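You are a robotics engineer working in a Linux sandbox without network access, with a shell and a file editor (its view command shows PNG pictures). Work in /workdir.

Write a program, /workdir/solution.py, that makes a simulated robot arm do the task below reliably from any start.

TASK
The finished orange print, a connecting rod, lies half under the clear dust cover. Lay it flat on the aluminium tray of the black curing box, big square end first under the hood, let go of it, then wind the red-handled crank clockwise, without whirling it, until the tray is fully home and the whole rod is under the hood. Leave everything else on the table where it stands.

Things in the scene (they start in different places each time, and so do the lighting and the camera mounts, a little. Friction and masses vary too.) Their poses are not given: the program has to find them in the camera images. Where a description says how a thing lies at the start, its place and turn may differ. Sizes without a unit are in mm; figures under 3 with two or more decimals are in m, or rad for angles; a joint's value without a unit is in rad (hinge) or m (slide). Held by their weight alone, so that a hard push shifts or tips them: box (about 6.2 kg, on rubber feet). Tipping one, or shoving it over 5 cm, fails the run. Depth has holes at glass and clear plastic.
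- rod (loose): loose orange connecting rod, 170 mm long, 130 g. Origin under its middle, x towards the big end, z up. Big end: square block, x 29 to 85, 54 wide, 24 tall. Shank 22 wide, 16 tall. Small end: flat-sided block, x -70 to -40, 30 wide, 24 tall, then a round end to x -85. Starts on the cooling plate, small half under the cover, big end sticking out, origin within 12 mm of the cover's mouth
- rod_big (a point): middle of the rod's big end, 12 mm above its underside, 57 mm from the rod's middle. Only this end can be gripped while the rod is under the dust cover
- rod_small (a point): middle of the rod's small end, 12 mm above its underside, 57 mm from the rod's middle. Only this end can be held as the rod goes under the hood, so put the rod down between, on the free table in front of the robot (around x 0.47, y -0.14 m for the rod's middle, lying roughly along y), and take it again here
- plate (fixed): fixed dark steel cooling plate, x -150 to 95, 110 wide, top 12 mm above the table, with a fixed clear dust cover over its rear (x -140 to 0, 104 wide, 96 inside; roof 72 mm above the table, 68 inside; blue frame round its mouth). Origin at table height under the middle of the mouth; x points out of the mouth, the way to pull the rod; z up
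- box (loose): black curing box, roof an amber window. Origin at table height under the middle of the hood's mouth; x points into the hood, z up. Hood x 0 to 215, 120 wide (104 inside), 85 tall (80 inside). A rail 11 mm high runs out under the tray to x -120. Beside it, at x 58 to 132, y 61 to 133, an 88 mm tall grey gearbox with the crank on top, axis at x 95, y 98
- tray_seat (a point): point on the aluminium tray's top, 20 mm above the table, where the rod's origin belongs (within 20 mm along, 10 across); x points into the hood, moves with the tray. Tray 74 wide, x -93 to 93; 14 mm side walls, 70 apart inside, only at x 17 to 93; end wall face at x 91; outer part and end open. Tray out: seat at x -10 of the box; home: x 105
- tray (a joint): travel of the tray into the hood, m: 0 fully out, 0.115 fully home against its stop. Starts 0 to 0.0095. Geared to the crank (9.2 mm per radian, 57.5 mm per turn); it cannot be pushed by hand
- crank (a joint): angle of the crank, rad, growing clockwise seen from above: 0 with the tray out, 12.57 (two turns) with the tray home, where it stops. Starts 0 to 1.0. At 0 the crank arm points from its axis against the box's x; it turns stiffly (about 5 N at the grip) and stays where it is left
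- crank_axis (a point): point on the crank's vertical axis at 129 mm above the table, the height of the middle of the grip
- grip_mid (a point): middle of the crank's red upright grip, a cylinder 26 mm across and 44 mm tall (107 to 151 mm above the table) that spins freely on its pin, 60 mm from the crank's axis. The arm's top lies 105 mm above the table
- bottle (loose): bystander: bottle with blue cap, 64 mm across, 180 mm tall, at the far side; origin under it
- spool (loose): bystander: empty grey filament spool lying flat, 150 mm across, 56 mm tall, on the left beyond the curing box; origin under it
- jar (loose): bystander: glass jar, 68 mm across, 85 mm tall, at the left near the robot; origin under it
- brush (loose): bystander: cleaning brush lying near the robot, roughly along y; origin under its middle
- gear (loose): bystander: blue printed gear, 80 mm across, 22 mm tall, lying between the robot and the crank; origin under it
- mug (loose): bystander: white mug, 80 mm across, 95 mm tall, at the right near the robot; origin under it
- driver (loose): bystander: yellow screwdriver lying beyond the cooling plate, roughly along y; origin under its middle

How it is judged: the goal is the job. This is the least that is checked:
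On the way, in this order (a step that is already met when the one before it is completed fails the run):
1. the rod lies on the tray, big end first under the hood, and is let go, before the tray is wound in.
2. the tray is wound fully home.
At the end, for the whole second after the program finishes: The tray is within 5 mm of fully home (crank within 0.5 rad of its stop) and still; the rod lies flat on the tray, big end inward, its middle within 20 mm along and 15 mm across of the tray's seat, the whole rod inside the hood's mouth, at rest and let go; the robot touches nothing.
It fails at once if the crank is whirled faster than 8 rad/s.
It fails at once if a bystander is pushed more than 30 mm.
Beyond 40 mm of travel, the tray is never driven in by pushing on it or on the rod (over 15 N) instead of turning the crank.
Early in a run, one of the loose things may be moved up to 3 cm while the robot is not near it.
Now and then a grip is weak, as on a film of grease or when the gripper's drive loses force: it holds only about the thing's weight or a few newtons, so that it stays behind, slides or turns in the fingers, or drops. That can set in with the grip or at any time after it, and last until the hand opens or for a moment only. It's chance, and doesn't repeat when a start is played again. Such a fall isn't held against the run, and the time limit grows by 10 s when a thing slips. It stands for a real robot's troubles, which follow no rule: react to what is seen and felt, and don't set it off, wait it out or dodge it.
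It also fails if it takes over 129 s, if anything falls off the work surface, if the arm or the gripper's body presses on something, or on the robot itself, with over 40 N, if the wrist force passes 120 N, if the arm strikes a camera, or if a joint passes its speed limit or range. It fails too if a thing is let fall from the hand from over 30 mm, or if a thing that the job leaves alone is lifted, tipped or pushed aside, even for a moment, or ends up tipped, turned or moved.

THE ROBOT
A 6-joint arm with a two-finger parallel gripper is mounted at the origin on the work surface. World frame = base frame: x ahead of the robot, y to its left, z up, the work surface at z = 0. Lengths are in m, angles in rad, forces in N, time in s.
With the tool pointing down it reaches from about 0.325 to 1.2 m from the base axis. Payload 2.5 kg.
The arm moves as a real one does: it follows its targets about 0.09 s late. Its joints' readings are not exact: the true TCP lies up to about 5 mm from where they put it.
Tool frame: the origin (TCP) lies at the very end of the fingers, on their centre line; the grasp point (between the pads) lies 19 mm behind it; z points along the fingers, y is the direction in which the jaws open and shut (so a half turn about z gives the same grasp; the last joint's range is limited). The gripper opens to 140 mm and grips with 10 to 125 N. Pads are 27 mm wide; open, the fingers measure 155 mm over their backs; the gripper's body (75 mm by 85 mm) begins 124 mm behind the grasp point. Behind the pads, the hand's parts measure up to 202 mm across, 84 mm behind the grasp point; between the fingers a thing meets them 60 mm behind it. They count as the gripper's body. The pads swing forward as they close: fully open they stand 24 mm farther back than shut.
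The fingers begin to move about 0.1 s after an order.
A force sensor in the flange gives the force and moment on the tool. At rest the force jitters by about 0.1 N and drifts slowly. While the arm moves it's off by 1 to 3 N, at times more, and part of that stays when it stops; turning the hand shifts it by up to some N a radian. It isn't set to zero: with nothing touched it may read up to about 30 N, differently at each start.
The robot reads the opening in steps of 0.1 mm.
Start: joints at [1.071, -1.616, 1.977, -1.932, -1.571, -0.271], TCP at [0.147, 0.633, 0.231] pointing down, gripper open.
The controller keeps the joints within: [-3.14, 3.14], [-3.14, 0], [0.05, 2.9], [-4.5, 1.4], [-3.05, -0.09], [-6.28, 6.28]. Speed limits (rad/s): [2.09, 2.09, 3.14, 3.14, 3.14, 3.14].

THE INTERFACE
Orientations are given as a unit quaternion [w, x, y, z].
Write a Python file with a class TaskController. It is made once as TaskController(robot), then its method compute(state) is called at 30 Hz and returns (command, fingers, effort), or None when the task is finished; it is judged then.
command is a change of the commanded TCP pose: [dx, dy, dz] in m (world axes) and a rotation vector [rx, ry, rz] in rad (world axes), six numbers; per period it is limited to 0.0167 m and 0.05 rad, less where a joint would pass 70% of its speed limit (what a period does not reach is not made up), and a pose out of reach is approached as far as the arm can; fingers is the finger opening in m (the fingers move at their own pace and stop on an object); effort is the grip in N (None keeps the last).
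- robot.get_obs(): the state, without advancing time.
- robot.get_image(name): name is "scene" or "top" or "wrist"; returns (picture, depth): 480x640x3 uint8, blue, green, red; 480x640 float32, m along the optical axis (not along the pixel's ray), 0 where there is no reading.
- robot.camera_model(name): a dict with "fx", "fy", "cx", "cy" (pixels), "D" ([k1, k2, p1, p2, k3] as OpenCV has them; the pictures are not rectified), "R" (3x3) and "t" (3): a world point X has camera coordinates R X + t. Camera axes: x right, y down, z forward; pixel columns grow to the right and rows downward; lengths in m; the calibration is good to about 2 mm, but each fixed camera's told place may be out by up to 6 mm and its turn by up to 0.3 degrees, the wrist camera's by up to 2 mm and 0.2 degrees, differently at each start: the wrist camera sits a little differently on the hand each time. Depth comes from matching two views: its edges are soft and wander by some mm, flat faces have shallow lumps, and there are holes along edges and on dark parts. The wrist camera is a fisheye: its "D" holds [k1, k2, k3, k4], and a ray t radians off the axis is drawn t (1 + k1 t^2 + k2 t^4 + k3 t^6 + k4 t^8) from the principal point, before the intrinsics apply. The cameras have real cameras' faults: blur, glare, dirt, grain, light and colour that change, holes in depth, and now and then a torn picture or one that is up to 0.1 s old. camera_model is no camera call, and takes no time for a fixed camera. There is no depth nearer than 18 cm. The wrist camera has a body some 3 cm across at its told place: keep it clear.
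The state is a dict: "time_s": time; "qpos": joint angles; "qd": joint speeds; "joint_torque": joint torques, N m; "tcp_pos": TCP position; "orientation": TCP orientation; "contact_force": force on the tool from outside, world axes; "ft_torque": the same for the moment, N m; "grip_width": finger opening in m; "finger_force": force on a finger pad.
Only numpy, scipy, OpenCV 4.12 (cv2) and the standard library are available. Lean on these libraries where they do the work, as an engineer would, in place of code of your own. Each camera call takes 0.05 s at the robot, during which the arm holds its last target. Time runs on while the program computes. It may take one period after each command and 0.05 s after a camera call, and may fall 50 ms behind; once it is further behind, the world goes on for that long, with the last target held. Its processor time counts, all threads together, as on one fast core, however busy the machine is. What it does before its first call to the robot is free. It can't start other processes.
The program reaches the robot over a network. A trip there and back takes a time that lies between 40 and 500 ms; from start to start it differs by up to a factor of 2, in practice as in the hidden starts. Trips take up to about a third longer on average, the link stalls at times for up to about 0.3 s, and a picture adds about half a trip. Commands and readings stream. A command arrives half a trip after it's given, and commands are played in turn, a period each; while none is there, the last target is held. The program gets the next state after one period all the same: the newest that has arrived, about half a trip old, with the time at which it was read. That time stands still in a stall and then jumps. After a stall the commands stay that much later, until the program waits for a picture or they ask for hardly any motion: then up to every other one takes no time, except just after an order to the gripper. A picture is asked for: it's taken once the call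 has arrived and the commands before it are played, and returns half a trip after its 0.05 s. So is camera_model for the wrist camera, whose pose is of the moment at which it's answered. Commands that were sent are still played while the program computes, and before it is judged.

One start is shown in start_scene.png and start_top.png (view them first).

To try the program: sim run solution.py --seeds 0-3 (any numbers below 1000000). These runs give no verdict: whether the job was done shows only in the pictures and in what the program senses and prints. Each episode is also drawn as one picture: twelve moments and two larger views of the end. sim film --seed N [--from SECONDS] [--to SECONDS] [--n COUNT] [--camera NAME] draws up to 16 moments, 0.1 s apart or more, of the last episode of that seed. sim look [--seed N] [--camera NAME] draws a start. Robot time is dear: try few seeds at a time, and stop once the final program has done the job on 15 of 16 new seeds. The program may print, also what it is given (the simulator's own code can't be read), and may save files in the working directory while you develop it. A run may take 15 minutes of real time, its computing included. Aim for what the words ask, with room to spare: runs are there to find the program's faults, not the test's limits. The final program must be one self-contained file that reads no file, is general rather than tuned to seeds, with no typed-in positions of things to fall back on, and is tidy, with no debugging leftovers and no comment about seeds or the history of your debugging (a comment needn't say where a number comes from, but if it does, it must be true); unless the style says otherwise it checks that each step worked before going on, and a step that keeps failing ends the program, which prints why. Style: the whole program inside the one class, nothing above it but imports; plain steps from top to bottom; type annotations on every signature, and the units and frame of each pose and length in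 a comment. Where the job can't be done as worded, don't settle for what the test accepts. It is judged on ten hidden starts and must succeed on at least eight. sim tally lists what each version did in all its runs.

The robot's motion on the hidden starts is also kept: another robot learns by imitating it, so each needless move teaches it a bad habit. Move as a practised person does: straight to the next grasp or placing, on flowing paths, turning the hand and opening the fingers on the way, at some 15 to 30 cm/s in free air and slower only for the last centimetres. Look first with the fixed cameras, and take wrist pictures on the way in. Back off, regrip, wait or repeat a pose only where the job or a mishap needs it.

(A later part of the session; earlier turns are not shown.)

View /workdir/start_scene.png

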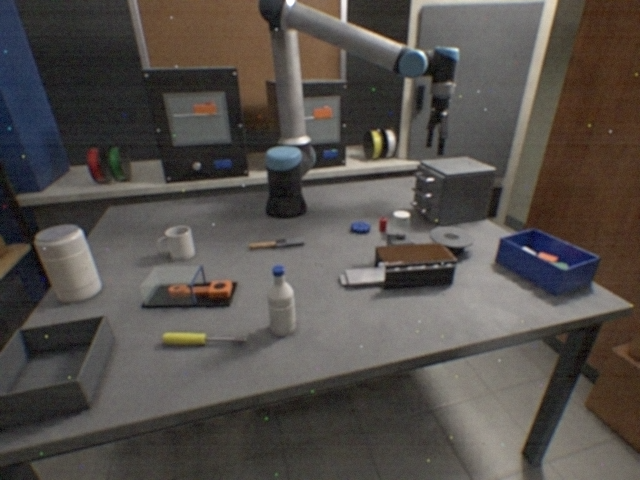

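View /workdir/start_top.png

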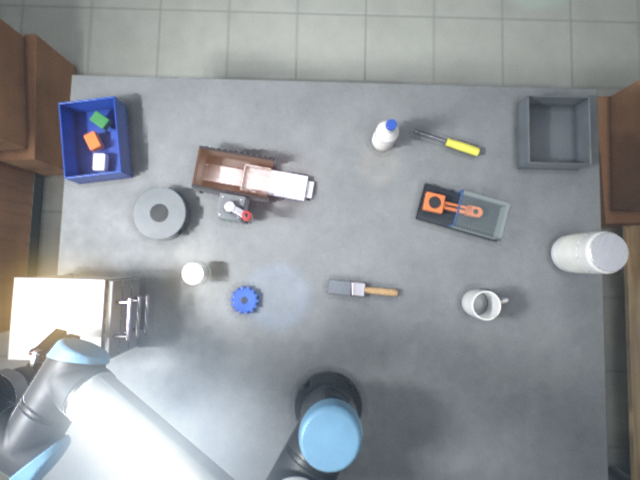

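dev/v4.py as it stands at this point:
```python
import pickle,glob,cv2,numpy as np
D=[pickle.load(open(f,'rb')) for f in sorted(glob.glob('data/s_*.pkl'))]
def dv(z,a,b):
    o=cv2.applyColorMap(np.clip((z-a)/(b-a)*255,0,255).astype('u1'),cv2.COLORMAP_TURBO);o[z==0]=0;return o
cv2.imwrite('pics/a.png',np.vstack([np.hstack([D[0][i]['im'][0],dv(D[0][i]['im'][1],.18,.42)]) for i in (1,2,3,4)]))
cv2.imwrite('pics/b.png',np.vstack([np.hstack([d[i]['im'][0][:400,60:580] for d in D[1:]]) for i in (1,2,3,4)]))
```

```bash
cd /workdir; cat > solution.py <<'E'
from types import SimpleNamespace
from typing import Any, Generator, Optional, Sequence

import cv2
import numpy as np
from numpy.lib.stride_tricks import sliding_window_view
from scipy.spatial import cKDTree
from scipy.spatial.transform import Rotation


class TaskController:
    """Takes the rod from under the dust cover, lays it on the tray and winds the tray home.

    Units are m, rad, N and s. A pose is [x, y, z, yaw] in the world frame, z counted from the
    table top. The hand always points down; its yaw is that of the tool's x axis, the side on
    which the wrist camera sits. Rod, plate and box frames are those of the task description.
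    Methods that return Steps are generators that yield one command per period.
    """

    Command = tuple[list[float], float, float]  # pose change (m, rad; world), opening m, grip N
    Steps = Generator[Command, None, Any]
    Layer = tuple[str, float, np.ndarray]  # cue, height (m, own frame), edge samples: see outline

    PERIOD = 1 / 30  # s
    TRIES = 4  # failures of one step after which the program gives up

    # Rod, m, rod frame.
    BIG_X, SMALL_X = 0.057, -0.057  # where the two ends are gripped
    BIG_WIDTH, SMALL_WIDTH = 0.054, 0.030
    ROD_HALF, ROD_TOP = 0.085, 0.024  # half the length; height of the ends
    # Plate, m, plate frame.
    PLATE_TOP, PLATE_FRONT = 0.012, 0.095
    # Box, m, box frame.
    TRAY_TOP = 0.020
    SEAT_OUT = -0.010  # x of the seat with the tray out
    TRAVEL_PER_RAD = 0.115 / (4 * np.pi)
    AXIS = (0.095, 0.098)  # x, y of the crank's axis
    CRANK_RADIUS, GRIP_WIDTH, GRIP_TOP = 0.060, 0.026, 0.151
    HOME = 4 * np.pi  # rad, crank angle at the stop
    # The free table that the task names for changing grip: x, y of the rod's middle, m, world.
    REGRIP_AREA = (0.47, -0.14)

    # Heights, m.
    TIP_GAP = 0.004  # fingertips above the rod's underside
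    LOOK_Z = 0.090  # fingertips above the table for a picture of the rod
    CARRY_Z = 0.039  # rod's underside above the table: over the tray's walls, under the roof
    CRANK_Z = 0.120  # fingertips above the table while winding
    OVER_CRANK_Z = 0.170  # fingertips above the table when passing over the grip

    FAST, NEAR, SLOW = 0.28, 0.15, 0.06  # m/s: free air, close to things, last centimetres
    TURN_RATE = 1.0  # rad/s of the hand
    WIND_RATE = 2.6  # rad/s of the crank
    CLEARANCE = 0.028  # m by which the fingers open wider than the thing they take
    ROD_EFFORT, CRANK_EFFORT = 40.0, 30.0  # N
    BUMP = 20.0  # N of unexpected force that stops a move

    def __init__(self, robot: Any) -> None:
        self.robot = robot
        self.state: dict[str, Any] = {}
        self.target = np.zeros(4)  # commanded TCP pose, with z as the robot reports it
        self.table_z = 0.0  # m, the table top in the robot's reported z
        self.opening, self.effort = 0.14, self.ROD_EFFORT  # m, N
        self.plate = np.zeros(4)  # pose, world
        self.box = np.zeros(4)  # pose, world
        self.crank = 0.0  # rad, clockwise from the tray's outer stop
        self.spot = np.zeros(4)  # pose of the rod for changing grip, world
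        self.cameras: dict[str, SimpleNamespace] = {}
        self.steps = self.job()

    def compute(self, state: dict[str, Any]) -> Optional[Command]:
        self.state = state
        try:
            return next(self.steps, None)
        except RuntimeError as reason:
            print(f"Stopped at {state['time_s']:.1f} s: {reason}")
            return None

    # ------------------------------------------------------------------ the job

    def job(self) -> Steps:
        rod = self.survey()
        yield from self.load_tray(rod)
        yield from self.wind_home()
        print("Done: the tray is home with the rod under the hood.")

    def survey(self) -> np.ndarray:
        """Finds everything from above. Returns the rod's pose."""
        self.target = self.tcp()
        for _ in range(self.TRIES):
            view = self.look("top")
            rod = self.find_rod(view, self.PLATE_TOP)
            if rod is not None and self.fit_plate(view, rod) and self.find_box(view):
                return rod
        raise RuntimeError("the top camera does not show the rod, the plate and the box")

    def load_tray(self, rod: np.ndarray) -> Steps:
        """Brings the rod from its pose to the tray's seat, each time from where it is seen to lie."""
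        # Rise off the cabinet at the start, and stay high until the crank is passed.
        above = self.at(rod, self.BIG_X)
        leave = self.target + 0.1 * (above - self.target)
        via = self.target + 0.6 * (above - self.target)
        leave[2], via[2] = self.target[2] + 0.04, self.OVER_CRANK_Z + 0.04
        route = [(leave, self.FAST), (via, self.FAST)]

        for _ in range(2 * self.TRIES):
            rod, view = yield from self.look_at_rod(rod, route)
            route = []
            if self.on_plate(rod):
                rod = yield from self.pull_out(rod, view)
                continue
            rod, placed = yield from self.put_on_tray(rod)
            if placed:
                rod, seated = yield from self.check_tray(rod)
                if seated:
                    return
        raise RuntimeError("the rod could not be laid on the tray")

    def look_at_rod(self, rod: np.ndarray, route: list[tuple[np.ndarray, float]]) -> Steps:
        """Goes by the route over the end to be gripped. Returns the rod's pose and the picture."""
        for _ in range(self.TRIES):
            big = self.on_plate(rod)
            self.opening = (self.BIG_WIDTH if big else self.SMALL_WIDTH) + self.CLEARANCE
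            hover = self.at(rod, self.BIG_X - 0.01 if big else self.SMALL_X)
            hover[2] = self.LOOK_Z + rod[2]
            yield from self.move(self.rise(hover[2] - 0.04) + route + [(hover, self.FAST)], settle=True)
            route = []
            view = self.look("wrist")
            seen = self.fit_rod(view, rod)
            if seen is None:
                seen = self.find_rod(view, 0.0)
            if seen is not None and self.on_plate(seen) == big:
                return seen, view
            if seen is None:
                seen = self.find_rod(self.look("top"), 0.0)
            if seen is not None:
                rod = seen
        raise RuntimeError("the rod cannot be found")

    def pull_out(self, rod: np.ndarray, view: SimpleNamespace) -> Steps:
        """Draws the rod out by its big end and lays it on the table. Returns where to expect it."""
        self.fit_plate(view, self.plate)
        self.spot = self.free_spot(view, rod)
        depth = self.local(self.plate, rod)[0]  # m, x of the rod's middle in the plate frame
        grip_x = float(np.clip(0.042 - depth, self.BIG_X, 0.075))  # keeps the fingers off the cover
        if not (yield from self.take_rod(rod, grip_x, self.BIG_WIDTH)):
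            return rod

        lifted = self.at(rod, grip_x, 0, self.TIP_GAP)
        lifted[2] = self.PLATE_TOP + self.TIP_GAP + 0.010
        out = lifted + self.at(self.plate, max(self.ROD_HALF + 0.025 - depth, 0)) - self.plate
        down = self.at(self.spot, grip_x, 0, self.TIP_GAP)
        over = np.r_[down[:2], lifted[2], down[3]]
        path = [(lifted, self.SLOW), (out, self.NEAR), (over, self.NEAR), (down, self.SLOW)]
        if not (yield from self.move(path, holding=self.BIG_WIDTH)):
            return (yield from self.recover(rod, grip_x))
        yield from self.release(self.BIG_WIDTH)
        return self.spot

    def put_on_tray(self, rod: np.ndarray) -> Steps:
        """Lays the rod on the tray by its small end. Returns where to expect it, and if that is the seat."""
        if not (yield from self.take_rod(rod, self.SMALL_X, self.SMALL_WIDTH, recheck_box=True)):
            return rod, False

        # Stop with the big end just short of the hood, to see the tray and the rod in the hand.
        carry_z = self.CARRY_Z + self.TIP_GAP
        front = self.at(self.box, self.SMALL_X - self.ROD_HALF - 0.028, 0, carry_z)
        if not (yield from self.move(self.rise(carry_z) + [(front, 0.2)], self.SMALL_WIDTH, settle=True)):
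            return (yield from self.recover(rod, self.SMALL_X)), False
        expected = self.at(front, -self.SMALL_X, 0, -self.TIP_GAP)
        for _ in range(2):
            view = self.look("wrist")
            held = self.fit_rod(view, expected)
            box_seen = self.fit_box(view, self.box, 0.018, 0.04)
            if held is not None and box_seen:
                break
        in_hand = None if held is None else self.local(front, held)  # rod's pose, tool frame
        if (not box_seen or in_hand is None or held[2] < self.TRAY_TOP - 0.004
                or np.any(np.abs(in_hand[[0, 1, 3]] + [self.SMALL_X, 0, 0]) > [0.012, 0.008, 0.08])):
            return (yield from self.recover(expected, self.SMALL_X)), False

        goal = self.at(self.seat(), -0.004)  # a little short of the tray's end wall
        down = self.at(goal, -in_hand[0], -in_hand[1], self.TIP_GAP)
        over = np.r_[down[:2], carry_z - 0.004, down[3]]
        lined_up = self.at(over, self.local(over, front)[0] + 0.015, 0, 0.004)
        path = [(lined_up, self.NEAR), (over, self.NEAR), (down, self.SLOW)]
        if not (yield from self.move(path, holding=self.SMALL_WIDTH)):
            return (yield from self.recover(expected, self.SMALL_X)), False
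        yield from self.release(self.SMALL_WIDTH)
        return goal, True

    def check_tray(self, rod: np.ndarray) -> Steps:
        """On the way to the crank, looks at rod and crank. Returns the rod's pose and if it is seated."""
        self.opening = self.GRIP_WIDTH + self.CLEARANCE
        lookout = self.at(self.box, -0.070, 0.035, self.OVER_CRANK_Z - 0.01)
        yield from self.move(self.rise(0.085) + [(lookout, self.FAST)], settle=True)
        for _ in range(2):
            view = self.look("wrist")
            crank_seen = self.fit_box(view, self.box, 0.03, 0.1) and self.fit_crank(view)
            seen = self.fit_rod(view, rod)
            if crank_seen and seen is not None:
                x, y, z, yaw = self.local(self.seat(), seen)
                seated = -0.012 < x < 0.009 and abs(y) < 0.009 and abs(z) < 0.005 and abs(yaw) < 0.12
                if not seated:
                    print(f"The rod lies off its seat by {x * 1e3:.0f}, {y * 1e3:.0f}, {z * 1e3:.0f} mm.")
                return seen, seated
        return rod, False

    def wind_home(self) -> Steps:
        """Winds the crank to its stop, taking the grip again if it slips, and checks the result."""
        for _ in range(self.TRIES + 1):
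            grip = self.grip_pose()
            over = np.r_[grip[:2], self.OVER_CRANK_Z, grip[3]]
            self.effort = self.CRANK_EFFORT
            path = [(over, self.FAST), (self.at(grip, 0, 0, 0.015), self.NEAR), (grip, self.SLOW)]
            if (yield from self.move(path)):
                unloaded = self.state["contact_force"].copy()
                if (yield from self.close(self.GRIP_WIDTH)):
                    yield from self.turn_crank(unloaded)
            yield from self.release(self.GRIP_WIDTH)

            lookout = self.at(self.tcp(), -0.02, 0, 0)
            lookout[2] = self.OVER_CRANK_Z + 0.02
            yield from self.move(self.rise(self.OVER_CRANK_Z - 0.01) + [(lookout, self.NEAR)], settle=True)
            for _ in range(self.TRIES):
                view = self.look("wrist")
                if self.fit_box(view, self.box, 0.03, 0.1) and self.fit_crank(view):
                    break
            else:
                raise RuntimeError("the crank cannot be seen")
            if self.crank > self.HOME - 0.15:
                return
            print(f"The crank stands at {self.crank:.2f} rad: taking it again.")
        raise RuntimeError("the crank could not be wound home")

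    def turn_crank(self, unloaded: np.ndarray) -> Steps:
        """Leads the held grip round until the stop is felt or the grip is lost.

        unloaded is the force reading (N, world) with nothing touched. The circle's centre gives
        way to radial force, so that errors in the axis' place do not load the box.
        """
        angle, rate = self.crank, 0.0  # commanded: rad, rad/s
        centre = self.target[:2] - self.CRANK_RADIUS * self.spoke(angle)  # m, world
        waited = 0.0  # s at the end of the commanded turn
        while waited < 0.5:
            # What the hand has done and felt, half a network trip ago.
            self.crank = self.crank_angle(self.state["tcp_pos"][:2] - centre)
            force = (self.state["contact_force"] - unloaded)[:2]
            radial = force @ self.spoke(self.crank)
            resisting = -force @ self.spoke(self.crank + np.pi / 2)
            if abs(self.state["grip_width"] - self.GRIP_WIDTH) > 0.006 or np.linalg.norm(force) > 45:
                return
            if self.crank > self.HOME - 0.3 and resisting > 14:
                return

            excess = radial - np.clip(radial, -2.0, 2.0)
            centre += self.spoke(self.crank) * np.clip(0.0004 * excess, -0.01, 0.01) * self.PERIOD
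            braking = np.sqrt(2 * 4.0 * max(self.HOME - 0.10 - angle, 0))
            rate = min(rate + 6.0 * self.PERIOD, self.WIND_RATE, max(braking, 0.25))
            angle = min(angle + rate * self.PERIOD, self.HOME + 0.08)
            waited += self.PERIOD * (angle == self.HOME + 0.08)
            yield self.command(np.r_[centre + self.CRANK_RADIUS * self.spoke(angle), self.target[2:]])

    # ------------------------------------------------------------------ gripping

    def take_rod(self, rod: np.ndarray, grip_x: float, width: float, recheck_box: bool = False) -> Steps:
        """Grips the rod at grip_x (m, rod frame), where it is width (m) wide. Returns whether it holds."""
        grasp = self.at(rod, grip_x, 0, self.TIP_GAP)
        path = [(self.at(grasp, 0, 0, 0.045), self.NEAR), (self.at(grasp, 0, 0, 0.012), self.NEAR),
                (grasp, self.SLOW)]
        if (yield from self.move(path)):
            if recheck_box:  # it may have been moved; the fingers close meanwhile
                self.opening = 0.0
                yield self.command(self.target)
                self.find_box(self.look("top"))
            if (yield from self.close(width)):
                return True
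        print("The rod was not gripped.")
        yield from self.release(width)
        return False

    def recover(self, rod: np.ndarray, grip_x: float) -> Steps:
        """After a slip or a bump, lays the rod down if it is still held. Returns where to expect it.

        rod is its last known pose; grip_x (m, rod frame) is where it was gripped.
        """
        print(f"The rod slipped or met something at {self.state['time_s']:.1f} s.")
        yield from self.hold(0.4)
        width = self.state["grip_width"]
        if width < 0.012:
            return rod
        here = self.at(self.tcp(), -grip_x)
        if self.on_plate(here):
            rod, path = np.r_[here[:2], self.PLATE_TOP, here[3]], []
        else:
            rod = self.spot
            back = self.at(self.box, self.SMALL_X - self.ROD_HALF - 0.028)
            path = [(back, self.NEAR)] if self.local(self.box, here)[0] > -0.1 else []
            path = [(np.r_[p[:2], self.tcp()[2], p[3]], v) for p, v in path + [(self.at(rod, grip_x), self.NEAR)]]
        yield from self.move(path + [(self.at(rod, grip_x, 0, self.TIP_GAP), self.SLOW)])
        yield from self.release(width)
        return rod

    def close(self, width: float) -> Steps:
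        """Closes the fingers. Returns whether they stopped on something width (m) wide."""
        self.opening = 0.0
        for _ in range(round(2.0 / self.PERIOD)):
            before = self.state["grip_width"]
            yield self.command(self.target)
            now = self.state["grip_width"]
            if now < width - 0.005:
                return False
            if now < width + 0.004 and abs(now - before) < 0.0003 and self.state["finger_force"] > 0.5:
                return True
        return False

    def release(self, width: float) -> Steps:
        """Opens the fingers clear of a thing width (m) wide."""
        self.opening = width + self.CLEARANCE
        for _ in range(round(2.0 / self.PERIOD)):
            yield self.command(self.target)
            if self.state["grip_width"] > width + 0.005:
                return
        raise RuntimeError("the fingers do not open")

    # ------------------------------------------------------------------ moving

    def move(self, path: Sequence[tuple[np.ndarray, float]], holding: Optional[float] = None,
             settle: bool = False) -> Steps:
        """Flows through (TCP pose, speed in m/s) legs, rounding the corners.

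        Returns False on a bump, or when the thing of width holding (m) has slipped.
        settle lets the lagging arm come to rest for a picture.
        """
        times, corners = [0.0], [self.target]
        for pose, speed in path:
            leg = pose + [0, 0, self.table_z, 0] - corners[-1]
            leg[3] = self.wrap(leg[3])
            times.append(times[-1] + max(np.linalg.norm(leg[:3]) / speed, abs(leg[3]) / self.TURN_RATE))
            corners.append(corners[-1] + leg)
        window = np.hanning(13)[1:-1]
        ticks = np.arange(1 - len(window), times[-1] / self.PERIOD + len(window) + 2 * settle) * self.PERIOD
        poses = np.column_stack([np.convolve(np.interp(ticks, times, axis), window / window.sum(), "valid")
                                 for axis in np.transpose(corners)])

        unloaded = self.state["contact_force"].copy()
        for pose in poses:
            yield self.command(pose)
            force = self.state["contact_force"] - unloaded
            if np.linalg.norm(force) > self.BUMP + np.linalg.norm(self.state["contact_force"]) * 0:
                print(f"Felt {np.linalg.norm(force):.0f} N at {self.state['time_s']:.1f} s.")
                return False
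            if holding is not None and abs(self.state["grip_width"] - holding) > 0.005:
                return False
        return True

    def rise(self, z: float) -> list[tuple[np.ndarray, float]]:
        """The leg straight up to z (m above the table); none if the hand is already that high."""
        if self.target[2] - self.table_z >= z:
            return []
        return [(np.r_[self.target[:2], z, self.target[3]], self.NEAR)]

    def hold(self, seconds: float) -> Steps:
        for _ in range(round(seconds / self.PERIOD)):
            yield self.command(self.target)

    def command(self, pose: np.ndarray) -> Command:
        """The command that takes the target to pose (world, z as the robot reports it)."""
        step, self.target = pose - self.target, pose
        return [*step[:3], 0.0, 0.0, step[3]], self.opening, self.effort

    def tcp(self) -> np.ndarray:
        """The measured TCP pose, world."""
        x_axis = Rotation.from_quat(self.state["orientation"], scalar_first=True).as_matrix()[:, 0]
        return np.r_[self.state["tcp_pos"] - [0, 0, self.table_z], np.arctan2(x_axis[1], x_axis[0])]

    # ------------------------------------------------------------------ geometry

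    @staticmethod
    def wrap(angle: float) -> float:
        return (angle + np.pi) % (2 * np.pi) - np.pi

    @staticmethod
    def turn(yaw: float) -> np.ndarray:
        """The 2 x 2 rotation by yaw (rad)."""
        return np.array([[np.cos(yaw), -np.sin(yaw)], [np.sin(yaw), np.cos(yaw)]])

    def at(self, frame: np.ndarray, x: float, y: float = 0.0, z: float = 0.0) -> np.ndarray:
        """The world pose of the point x, y, z (m) of a frame, turned like the frame."""
        return frame + np.r_[self.turn(frame[3]) @ [x, y], z, 0.0]

    def local(self, frame: np.ndarray, pose: np.ndarray) -> np.ndarray:
        """A world pose in a frame."""
        offset = pose - frame
        return np.r_[offset[:2] @ self.turn(frame[3]), offset[2], self.wrap(offset[3])]

    def seat(self) -> np.ndarray:
        """The pose of the tray's seat, world."""
        return self.at(self.box, self.SEAT_OUT + self.TRAVEL_PER_RAD * self.crank, 0, self.TRAY_TOP)

    def spoke(self, angle: float) -> np.ndarray:
        """The unit vector (x, y, world) from the crank's axis to its grip at a crank angle (rad)."""
        return -self.turn(self.box[3] - angle)[:, 0]

    def crank_angle(self, spoke: np.ndarray) -> float:
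        """The crank angle (rad), nearest the last known, with the grip along spoke (x, y, world)."""
        return self.crank + self.wrap(self.box[3] - np.arctan2(-spoke[1], -spoke[0]) - self.crank)

    def grip_pose(self) -> np.ndarray:
        """The TCP pose that holds the crank's grip, world."""
        axis = self.at(self.box, *self.AXIS, self.CRANK_Z)
        return axis + np.r_[self.CRANK_RADIUS * self.spoke(self.crank), 0, 0]

    def on_plate(self, rod: np.ndarray) -> bool:
        """Whether the rod's small end is still over the plate, too near the cover to be gripped."""
        x, y = self.local(self.plate, self.at(rod, -0.075))[:2]
        return x < self.PLATE_FRONT and abs(y) < 0.07

    def free_spot(self, view: SimpleNamespace, rod: np.ndarray) -> np.ndarray:
        """The rod pose nearest the regrip area that leaves room for the rod and the open fingers."""
        yaw = self.plate[3] + self.wrap(self.box[3] - self.plate[3]) / 2
        points = view.points[(view.points[:, 2] > 0.006) & (view.points[:, 2] < 0.08), :2]
        x, y = np.abs((points - rod[:2]) @ self.turn(rod[3])).T
        plate = [self.at(self.plate, self.PLATE_FRONT, y)[:2] for y in np.linspace(-0.055, 0.055, 12)]
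        things = cKDTree(np.vstack([points[(x > 0.1) | (y > 0.04)], plate]))

        shifts = np.mgrid[-0.06:0.061:0.01, -0.06:0.061:0.01].reshape(2, -1).T
        spine = np.outer(np.linspace(-0.057, 0.057, 7), self.turn(yaw)[:, 0])
        room = things.query(self.REGRIP_AREA + shifts[:, None] + spine)[0].min(axis=1)
        cost = np.linalg.norm(shifts, axis=1) + 5 * np.maximum(0.062 - room, 0)
        return np.r_[self.REGRIP_AREA + shifts[np.argmin(cost)], 0.0, yaw]

    # ------------------------------------------------------------------ seeing

    def camera(self, name: str) -> SimpleNamespace:
        """A camera's lens, its pixels' rays, and its pose (world; tool frame for the wrist camera)."""
        if name not in self.cameras:
            model = self.robot.camera_model(name)
            lens = cv2.fisheye if name == "wrist" else cv2
            matrix = np.array([[model["fx"], 0, model["cx"]], [0, model["fy"], model["cy"]], [0, 0, 1]])
            pixels = np.mgrid[1.5:640:4, 1.5:480:4].T.reshape(-1, 1, 2)
            rays = lens.undistortPoints(pixels, matrix, np.asarray(model["D"])).reshape(120, 160, 2)
            rays = cv2.resize(np.dstack([rays, np.ones((120, 160))]).astype(np.float32), (640, 480))
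            axes = np.transpose(model["R"])
            place = -axes @ model["t"]
            if name == "wrist":
                state = self.robot.get_obs()
                tool = Rotation.from_quat(state["orientation"], scalar_first=True).as_matrix()
                axes, place = tool.T @ axes, tool.T @ (place - state["tcp_pos"])
            self.cameras[name] = SimpleNamespace(lens=lens, matrix=matrix, distortion=np.asarray(model["D"]),
                                                 rays=rays, axes=axes, place=place)
        return self.cameras[name]

    def look(self, name: str) -> SimpleNamespace:
        """Takes a picture. Returns its cue images and its camera's pose (world), levelled on the table."""
        picture, depth = self.robot.get_image(name)
        self.state = self.robot.get_obs()
        camera = self.camera(name)
        axes, place = camera.axes, camera.place
        if name == "wrist":
            tool = Rotation.from_quat(self.state["orientation"], scalar_first=True).as_matrix()
            axes, place = tool @ axes, self.state["tcp_pos"] + tool @ place

        depth = cv2.medianBlur(depth, 3)
        valid = (depth[::4, ::4] > 0) & (np.linalg.norm(camera.rays[::4, ::4], axis=2) < 2.0)
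        cloud = (camera.rays[::4, ::4] * depth[::4, ::4, None])[valid]  # m, camera frame
        place = place.copy()
        for band in (0.015, 0.006, 0.004):
            points = cloud @ axes.T
            table = np.abs(points[:, 2] + place[2]) < band
            if table.sum() < 500:
                break
            flat = points[table]
            a, b, z = np.linalg.lstsq(np.c_[flat[:, :2], np.ones(len(flat))], flat[:, 2], rcond=None)[0]
            axes, place[2] = Rotation.from_rotvec([-b, a, 0]).as_matrix() @ axes, -z
        if name == "wrist":
            self.table_z = float((self.state["tcp_pos"] + tool @ camera.place - place)[2])
        height = np.where(depth > 0, depth * (camera.rays @ axes[2].astype(np.float32)) + float(place[2]), -1)

        grey = np.median(picture[::4, ::4][valid][table], axis=0) + 1 if table.any() else np.full(3, 100.0)
        blue, green, red = cv2.split(cv2.blur(picture.astype(np.float32), (2, 2), anchor=(0, 0)) / grey.astype(np.float32)) if False else cv2.split(picture / grey.astype(np.float32))
        total = blue + green + red + 0.4
        cues = {
            "orange": np.clip(((red - green) / total - 0.03) / 0.15, 0, 1),
            "amber": np.clip((red - blue) / total / 0.15, 0, 1),
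            "red": np.clip(((red + blue - 2 * green) / total - 0.1) / 0.15, 0, 1),
            "blue": np.clip((blue - red) / total / 0.15, 0, 1),
            "light": np.log(total) * 2,
            "hole": (depth == 0).astype(np.float32),
            "height": height.astype(np.float32),
        }
        return SimpleNamespace(camera=camera, axes=axes, place=place, cues=cues, near=name == "wrist",
                               points=cloud @ axes.T + place)

    def plan(self, view: SimpleNamespace, cue: str, corner: np.ndarray, size: Sequence[int],
             cell: float) -> np.ndarray:
        """A cue on the level plane through corner (a pose): size cells of cell (m) along its x and y."""
        along = np.vstack([self.turn(corner[3]) * cell, [0, 0]])
        to_camera = view.axes.T @ np.column_stack([along, corner[:3] - view.place])
        camera = view.camera
        maps = camera.lens.initUndistortRectifyMap(camera.matrix, camera.distortion, np.linalg.inv(to_camera),
                                                   np.eye(3), tuple(size), cv2.CV_32FC1)
        smooth = cv2.INTER_NEAREST if cue == "height" else cv2.INTER_LINEAR
        return cv2.remap(view.cues[cue], *maps, smooth, borderMode=cv2.BORDER_REPLICATE)

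    @staticmethod
    def outline(*lines: Sequence[float]) -> np.ndarray:
        """Edge samples [x, y (m), normal towards the cue] of lines given in mm, in a thing's frame.

        A line is (x0, y0, x1, y1) with the cue on its left, or a circle (x, y, radius) with the
        cue inside it, or outside it for a negative radius.
        """
        samples = []
        for line in lines:
            if len(line) == 3:
                angles = np.linspace(0, 2 * np.pi, int(2 * abs(line[2])), endpoint=False)
                spokes = np.c_[np.cos(angles), np.sin(angles)]
                samples.append(np.c_[(line[:2] + abs(line[2]) * spokes) / 1000, -np.sign(line[2]) * spokes])
            else:
                dx, dy = line[2] - line[0], line[3] - line[1]
                length = np.hypot(dx, dy)
                points = np.linspace(line[:2], line[2:], int(length / 4) + 2) / 1000
                samples.append(np.c_[points, np.tile([-dy / length, dx / length], (len(points), 1))])
        return np.vstack(samples)

    def search(self, view: SimpleNamespace, layers: Sequence[Layer], guess: np.ndarray, reach: float,
               swing: float, cell: float) -> tuple[np.ndarray, float]:
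        """Slides a model's edges over the cues, within reach (m) and swing (rad) of the guessed pose.

        cell (m) is the step. Returns the best pose, and the edges' mean contrast there (0 to 0.7).
        """
        span = round(reach / cell)
        yaw_step = cell / 0.1
        yaws = np.arange(-round(swing / yaw_step), round(swing / yaw_step) + 1) * yaw_step
        turns = np.array([self.turn(yaw).T for yaw in yaws])
        scores = np.zeros((len(yaws), 2 * span + 1, 2 * span + 1), np.float32)
        for cue, z, edges in layers:
            sides = np.stack([edges[:, :2] / cell + edges[:, 2:], edges[:, :2] / cell - edges[:, 2:]])
            cells = np.round(sides @ turns[:, None]).astype(int)  # yaw, side, sample, xy
            low, high = cells.min(axis=(0, 1, 2)), cells.max(axis=(0, 1, 2))
            corner = self.at(guess, *((low - span) * cell), z)
            image = self.plan(view, cue, corner, high - low + 2 * span + 1, cell)
            if cue == "height":
                image = np.clip((image - float(corner[2]) + 0.010) / 0.004, 0, 1)
            windows = sliding_window_view(cv2.GaussianBlur(image, (0, 0), 1.0), scores.shape[1:])
            for score, (inner, outer) in zip(scores, cells - low):
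                contrast = windows[inner[:, 1], inner[:, 0]] - windows[outer[:, 1], outer[:, 0]]
                score += (np.minimum(np.abs(contrast), 0.7) if cue == "light" else contrast).sum(axis=0)
        scores /= sum(len(edges) for _, _, edges in layers)

        # The centroid of the peak gives the pose to a fraction of a step.
        peak = np.array(np.unravel_index(np.argmax(scores), scores.shape))
        best = float(scores.max())
        top = np.argwhere(scores >= best - 0.15 * abs(best))
        top = top[np.abs(top - peak).max(axis=1) <= 3]
        k, y, x = np.average(top, axis=0, weights=scores[tuple(top.T)] - best + 0.15 * abs(best) + 1e-9)
        return self.at(guess, (x - span) * cell, (y - span) * cell) + [0, 0, 0, yaws[0] + k * yaw_step], best

    def blobs(self, view: SimpleNamespace, mask: np.ndarray, z: float, least: float,
              most: float) -> list[np.ndarray]:
        """Poses, x along the long side, of a mask's patches of least to most m^2 at height z (m)."""
        poses = []
        for contour in cv2.findContours(mask.astype(np.uint8), cv2.RETR_EXTERNAL, cv2.CHAIN_APPROX_SIMPLE)[0]:
            rays = view.camera.rays[contour[:, 0, 1], contour[:, 0, 0]] @ view.axes.T
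            if len(rays) < 4 or rays[:, 2].max() > -0.1:
                continue
            points = (view.place + rays * (z - view.place[2]) / rays[:, 2:])[:, :2].astype(np.float32)
            centre, (length, width), degrees = cv2.minAreaRect(points)
            if least < length * width < most and 0.3 < np.hypot(*centre) < 1.0:
                poses.append(np.r_[centre, 0.0, np.radians(degrees + 90 * (width > length))])
        return poses

    def rod_model(self) -> list[Layer]:
        ends = self.outline((32, -27, 82, -27), (82, 27, 32, 27), (29, 24, 29, 14), (29, -14, 29, -24),
                            (57, 0, -17), (-70, -15, -42, -15), (-42, 15, -70, 15), (-65, 0, -7.5))
        shank = self.outline((-35, -11, 24, -11), (24, 11, -35, 11))
        return [("orange", self.ROD_TOP, ends), ("orange", 0.016, shank)]

    def find_rod(self, view: SimpleNamespace, z: float) -> Optional[np.ndarray]:
        """The pose of the rod, lying about z (m) above the table anywhere in the picture."""
        mask = cv2.morphologyEx((cv2.blur(view.cues["orange"], (3, 3)) > 0.6).astype(np.uint8),
                                cv2.MORPH_CLOSE, np.ones((5, 5), np.uint8))
        found = [self.search(view, self.rod_model(), blob + [0, 0, z, 0], 0.064, np.pi, 0.004)
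                 for blob in self.blobs(view, mask, z + self.ROD_TOP, 0.002, 0.014)]
        return self.fit_rod(view, max(found, key=lambda fit: fit[1])[0]) if found else None

    def fit_rod(self, view: SimpleNamespace, guess: np.ndarray) -> Optional[np.ndarray]:
        """The pose of the rod near a guessed pose; its z is that of the big end's underside."""
        rod, score = self.search(view, self.rod_model(), guess, 0.045, 0.3, 0.003)
        if view.near:
            heights = self.plan(view, "height", self.at(rod, 0.037, -0.02, self.ROD_TOP), (20, 20), 0.002)
            heights = heights[(heights > 0.015) & (heights < 0.08)]
            if len(heights) > 60:
                z = float(np.median(heights)) - self.ROD_TOP
                rod[:3] += (rod[:3] + [0, 0, self.ROD_TOP] - view.place) * (z - rod[2]) / (rod[2] + self.ROD_TOP - view.place[2])
            rod, score = self.search(view, self.rod_model(), rod, 0.006, 0.06, 0.001)
        self.note("rod", view, self.rod_model(), rod, score)
        return rod if score > 0.2 else None

    def fit_plate(self, view: SimpleNamespace, guess: np.ndarray) -> bool:
        """Updates the plate's pose from near a guessed pose. Returns whether it was seen."""
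        layers = [("blue", 0.072, self.outline((2, -50, 2, 50), (-4, 50, -4, -50))),
                  ("light", self.PLATE_TOP, self.outline((15, -55, 95, -55), (95, -55, 95, 55), (95, 55, 15, 55)))]
        reach, swing, cell = (0.018, 0.06, 0.0015) if view.near else (0.05, 0.3, 0.0025)
        plate, score = self.search(view, layers, guess * [1, 1, 0, 1], reach, swing, cell)
        self.note("plate", view, layers, plate, score)
        if score > 0.15:
            self.plate = plate
        return score > 0.15

    def box_model(self) -> list[Layer]:
        end = (self.SEAT_OUT + self.TRAVEL_PER_RAD * self.crank) * 1000 - 93  # mm, the tray's outer end
        sides = [(4, -52, 200, -52), (200, 52, 4, 52)]
        mouth = (0, 50, 0, -50)
        rim = [(4, -60, 212, -60), (215, -58, 215, 58), (132, 64, 132, 131), (130, 133, 60, 133), (58, 131, 58, 64)]
        layers = [("amber", 0.085, self.outline(mouth, *sides)),
                  ("hole", 0.085, self.outline(mouth, *sides)),
                  ("height", 0.086, self.outline(*rim)),
                  ("height", 0.106, self.outline((95, 98, 15)))]
        if end < -20:
            tray = self.outline((end, -37, -5, -37), (-5, 37, end, 37), (end, 37, end, -37))
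            layers += [("height", self.TRAY_TOP + 0.002, tray), ("light", self.TRAY_TOP, tray)]
        return layers

    def find_box(self, view: SimpleNamespace) -> bool:
        """Finds box and crank anywhere in a top picture, starting from the roof's hole in the depth."""
        holes = cv2.morphologyEx(view.cues["hole"], cv2.MORPH_OPEN, np.ones((9, 9), np.uint8))
        found = [self.search(view, self.box_model(), self.at(roof + [0, 0, 0, flip], -0.105), 0.016, 0.08, 0.004)
                 for roof in self.blobs(view, holes, 0.085, 0.017, 0.035) for flip in (0, np.pi)]
        return (bool(found) and self.fit_box(view, max(found, key=lambda fit: fit[1])[0], 0.006, 0.04)
                and self.fit_crank(view))

    def fit_box(self, view: SimpleNamespace, guess: np.ndarray, reach: float, swing: float) -> bool:
        """Updates the box's pose from within reach (m) and swing (rad) of a guess. Returns whether seen."""
        layers = self.box_model()
        box, _ = self.search(view, layers, guess, reach, swing, 0.003)
        box, score = self.search(view, layers, box, 0.004, 0.03, 0.001 if view.near else 0.002)
        self.note("box", view, layers, box, score)
        if score > 0.1:
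            self.box = box
        return score > 0.1

    def fit_crank(self, view: SimpleNamespace) -> bool:
        """Updates the crank's angle from its red grip. Returns whether that was seen on its circle."""
        axis = self.at(self.box, *self.AXIS)
        layers = [("red", self.GRIP_TOP, self.outline((0, 0, 13), (0, 0, -6)))]
        grip, _ = self.search(view, layers, axis, 0.07, 0.0, 0.002)
        grip, score = self.search(view, layers, grip, 0.004, 0.0, 0.001)
        spoke = (grip - axis)[:2]
        self.note("grip", view, layers, grip, score, np.linalg.norm(spoke), self.crank_angle(spoke))
        if score < 0.08 or abs(np.linalg.norm(spoke) - self.CRANK_RADIUS) > 0.010:
            return False
        self.crank = self.crank_angle(spoke)
        return True

    def note(self, *a):
        pass
E
cat > dev/off.py <<'E'
import sys,pickle,glob,time,cv2,numpy as np
sys.path.insert(0,'/workdir')
from solution import TaskController as T
cv2.setNumThreads(1)
np.set_printoptions(precision=4,suppress=True,linewidth=200)
class R:
    def get_image(s,n): return s.e['im']
    def get_obs(s): return s.e['o']
    def camera_model(s,n): return s.e['m']
def proj(view,P):
    c=view.camera;X=(P-view.place)@view.axes
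    if view.near: return cv2.fisheye.projectPoints(X[None],np.zeros(3),np.zeros(3),c.matrix,c.distortion)[0][0]
    return cv2.projectPoints(X,np.zeros(3),np.zeros(3),c.matrix,c.distortion)[0][:,0]
class D(T):
    def look(s,n):
        t=time.process_time();v=super().look(n);s.img=cv2.resize(cv2.normalize(s.robot.e['im'][0],None,0,255,cv2.NORM_MINMAX),None,fx=2,fy=2);s.tl=time.process_time()-t;return v
    def note(s,tag,view,layers,pose,score,*a):
        print('   ',tag,pose,round(score,3),np.array(a))
        for cue,z,e in layers:
            P=np.c_[e[:,:2]@s.turn(pose[3]).T+pose[:2],np.full(len(e),z+pose[2])]
            for u in proj(view,P): cv2.circle(s.img,tuple(np.round((u+.25)*2*16).astype(int).tolist()),14,(0,255,0),-1,cv2.LINE_AA,4)
if __name__=='__main__':
    rows=[]
    for f in sorted(glob.glob('data/s_*.pkl')):
        d=pickle.load(open(f,'rb'));r=R();c=D(r);r.e=d[0];c.state=d[0]['o'];print(f)
        t=time.process_time();rod=c.survey();print('t',time.process_time()-t,c.tl);ims=[c.img[180:600,340:1100]]
        r.e=d[1];t=time.process_time();v=c.look('wrist');rod=c.fit_rod(v,rod);c.fit_plate(v,c.plate);print(c.free_spot(v,rod),c.table_z,'t',time.process_time()-t,c.tl);ims.append(c.img[400:820,480:880])
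        for e in d[2:]:
            r.e=e;t=time.process_time();v=c.look('wrist');c.fit_box(v,c.box,.03,.1);c.fit_crank(v);print(e['tag'],'t',time.process_time()-t)
            if e['tag']=='tray2':ims.append(c.img[100:520,320:920])
        rows.append(np.hstack(ims))
    cv2.imwrite('pics/a.png',np.vstack(rows))
E
python3 dev/off.py
```

View /workdir/pics/a.png

```text
data/s_1799219800330.pkl
    rod [ 0.4919 -0.328   0.012   1.5672] 0.415 []
    plate [ 0.4861 -0.3268  0.      1.5764] 0.281 []
    box [0.6418 0.1297 0.     1.7952] 0.334 []
    grip [0.5187 0.1419 0.     1.7952] 0.372 [0.0589 0.333 ]
t 0.12499129799999997 0.0780182800000001
    rod [ 0.4962 -0.3359  0.0124  1.5729] 0.384 []
    plate [ 0.4886 -0.3374  0.      1.5671] 0.335 []
[ 0.48   -0.12    0.      1.6812] -0.0010735232063525668 t 0.023599369000000037 0.012441504999999853
    box [0.6708 0.1137 0.     1.7989] 0.233 []
    grip [0.5486 0.1247 0.     1.7989] 0.199 [0.0596 0.316 ]
tray t 0.02634054000000008
    box [0.6715 0.1147 0.     1.798 ] 0.416 []
    grip [0.5485 0.1266 0.     1.798 ] 0.449 [0.0589 0.3323]
tray2 t 0.02547058000000013
    box [0.6713 0.1154 0.     1.7974] 0.287 []
    grip [0.5481 0.1277 0.     1.7974] 0.489 [0.0586 0.335 ]
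crank t 0.023766829000000156
data/s_1799219800369.pkl
    rod [ 0.5262 -0.2979  0.012   1.7011] 0.42 []
    plate [ 0.5323 -0.2954  0.      1.7558] 0.385 []
    box [0.5923 0.1324 0.     1.3241] 0.294 []
    grip [0.4674 0.2214 0.     1.3241] 0.325 [0.0597 0.8521]
t 0.06817616700000007 0.01956641800000014
    rod [ 0.5265 -0.302   0.0124  1.7044] 0.29 []
    plate [ 0.5335 -0.3013  0.      1.7715] 0.427 []
[ 0.46   -0.1     0.      1.5478] -0.0009681257209684935 t 0.02057206800000011 0.010028692999999977
    box [0.5952 0.1142 0.     1.3247] 0.197 []
    grip [0.4718 0.1998 0.     1.3247] 0.08 [0.0599 0.7905]
tray t 0.025360948999999966
    box [0.5954 0.1149 0.     1.3292] 0.381 []
    grip [0.4704 0.204  0.     1.3292] 0.273 [0.059  0.8615]
tray2 t 0.025931710000000052
    box [0.5959 0.116  0.     1.3308] 0.301 []
    grip [0.4703 0.2055 0.     1.3308] 0.454 [0.0591 0.8731]
crank t 0.022956929000000015
data/s_1799219800700.pkl
    rod [ 0.5052 -0.3708  0.012   1.3028] 0.408 []
    plate [ 0.4981 -0.3706  0.      1.3029] 0.492 []
    box [0.6044 0.0611 0.     1.6084] 0.307 []
    grip [0.4807 0.0967 0.     1.6084] 0.354 [0.0599 0.4177]
t 0.072809028 0.027416019999999985
    rod [ 0.5077 -0.3756  0.0125  1.3023] 0.349 []
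    plate [ 0.5007 -0.377   0.      1.2958] 0.571 []
[ 0.47   -0.14    0.      1.4521] -0.0013011293392462542 t 0.019968337999999974 0.009892393999999971
    box [0.6296 0.0503 0.     1.6038] 0.205 []
    grip [0.5119 0.0788 0.     1.6038] 0.143 [0.0654 0.2892]
tray t 0.021550488000000145
    box [0.6298 0.0512 0.     1.6116] 0.388 []
    grip [0.5055 0.0868 0.     1.6116] 0.445 [0.0597 0.4267]
tray2 t 0.025881430000000094
    box [0.6299 0.0512 0.     1.6102] 0.314 []
    grip [0.5056 0.0876 0.     1.6102] 0.525 [0.0591 0.4317]
crank t 0.021698307999999944
data/s_1799219801183.pkl
    rod [ 0.5115 -0.4088  0.012   1.2255] 0.332 []
    plate [ 0.5147 -0.4052  0.      1.2547] 0.485 []
    box [0.5908 0.1408 0.     1.3652] 0.308 []
    grip [0.478  0.2056 0.     1.3652] 0.33 [0.0603 0.4389]
t 0.08253378200000006 0.017906876999999932
    rod [ 0.5119 -0.4126  0.0123  1.2154] 0.353 []
    plate [ 0.515  -0.4113  0.      1.2675] 0.355 []
[ 0.48   -0.14    0.      1.3163] -0.0027823910300391885 t 0.022545397999999883 0.011830353999999987
    box [0.607  0.1466 0.     1.3456] 0.143 []
    grip [0.4985 0.2068 0.     1.3456] 0.041 [0.0642 0.3386]
tray t 0.02589280000000005
    box [0.6067 0.1477 0.     1.3643] 0.361 []
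    grip [0.4948 0.2129 0.     1.3643] 0.394 [0.0596 0.4301]
tray2 t 0.02607279000000018
    box [0.6062 0.1481 0.     1.3605] 0.307 []
    grip [0.4947 0.2139 0.     1.3605] 0.498 [0.0594 0.4312]
crank t 0.023202809000000046
```

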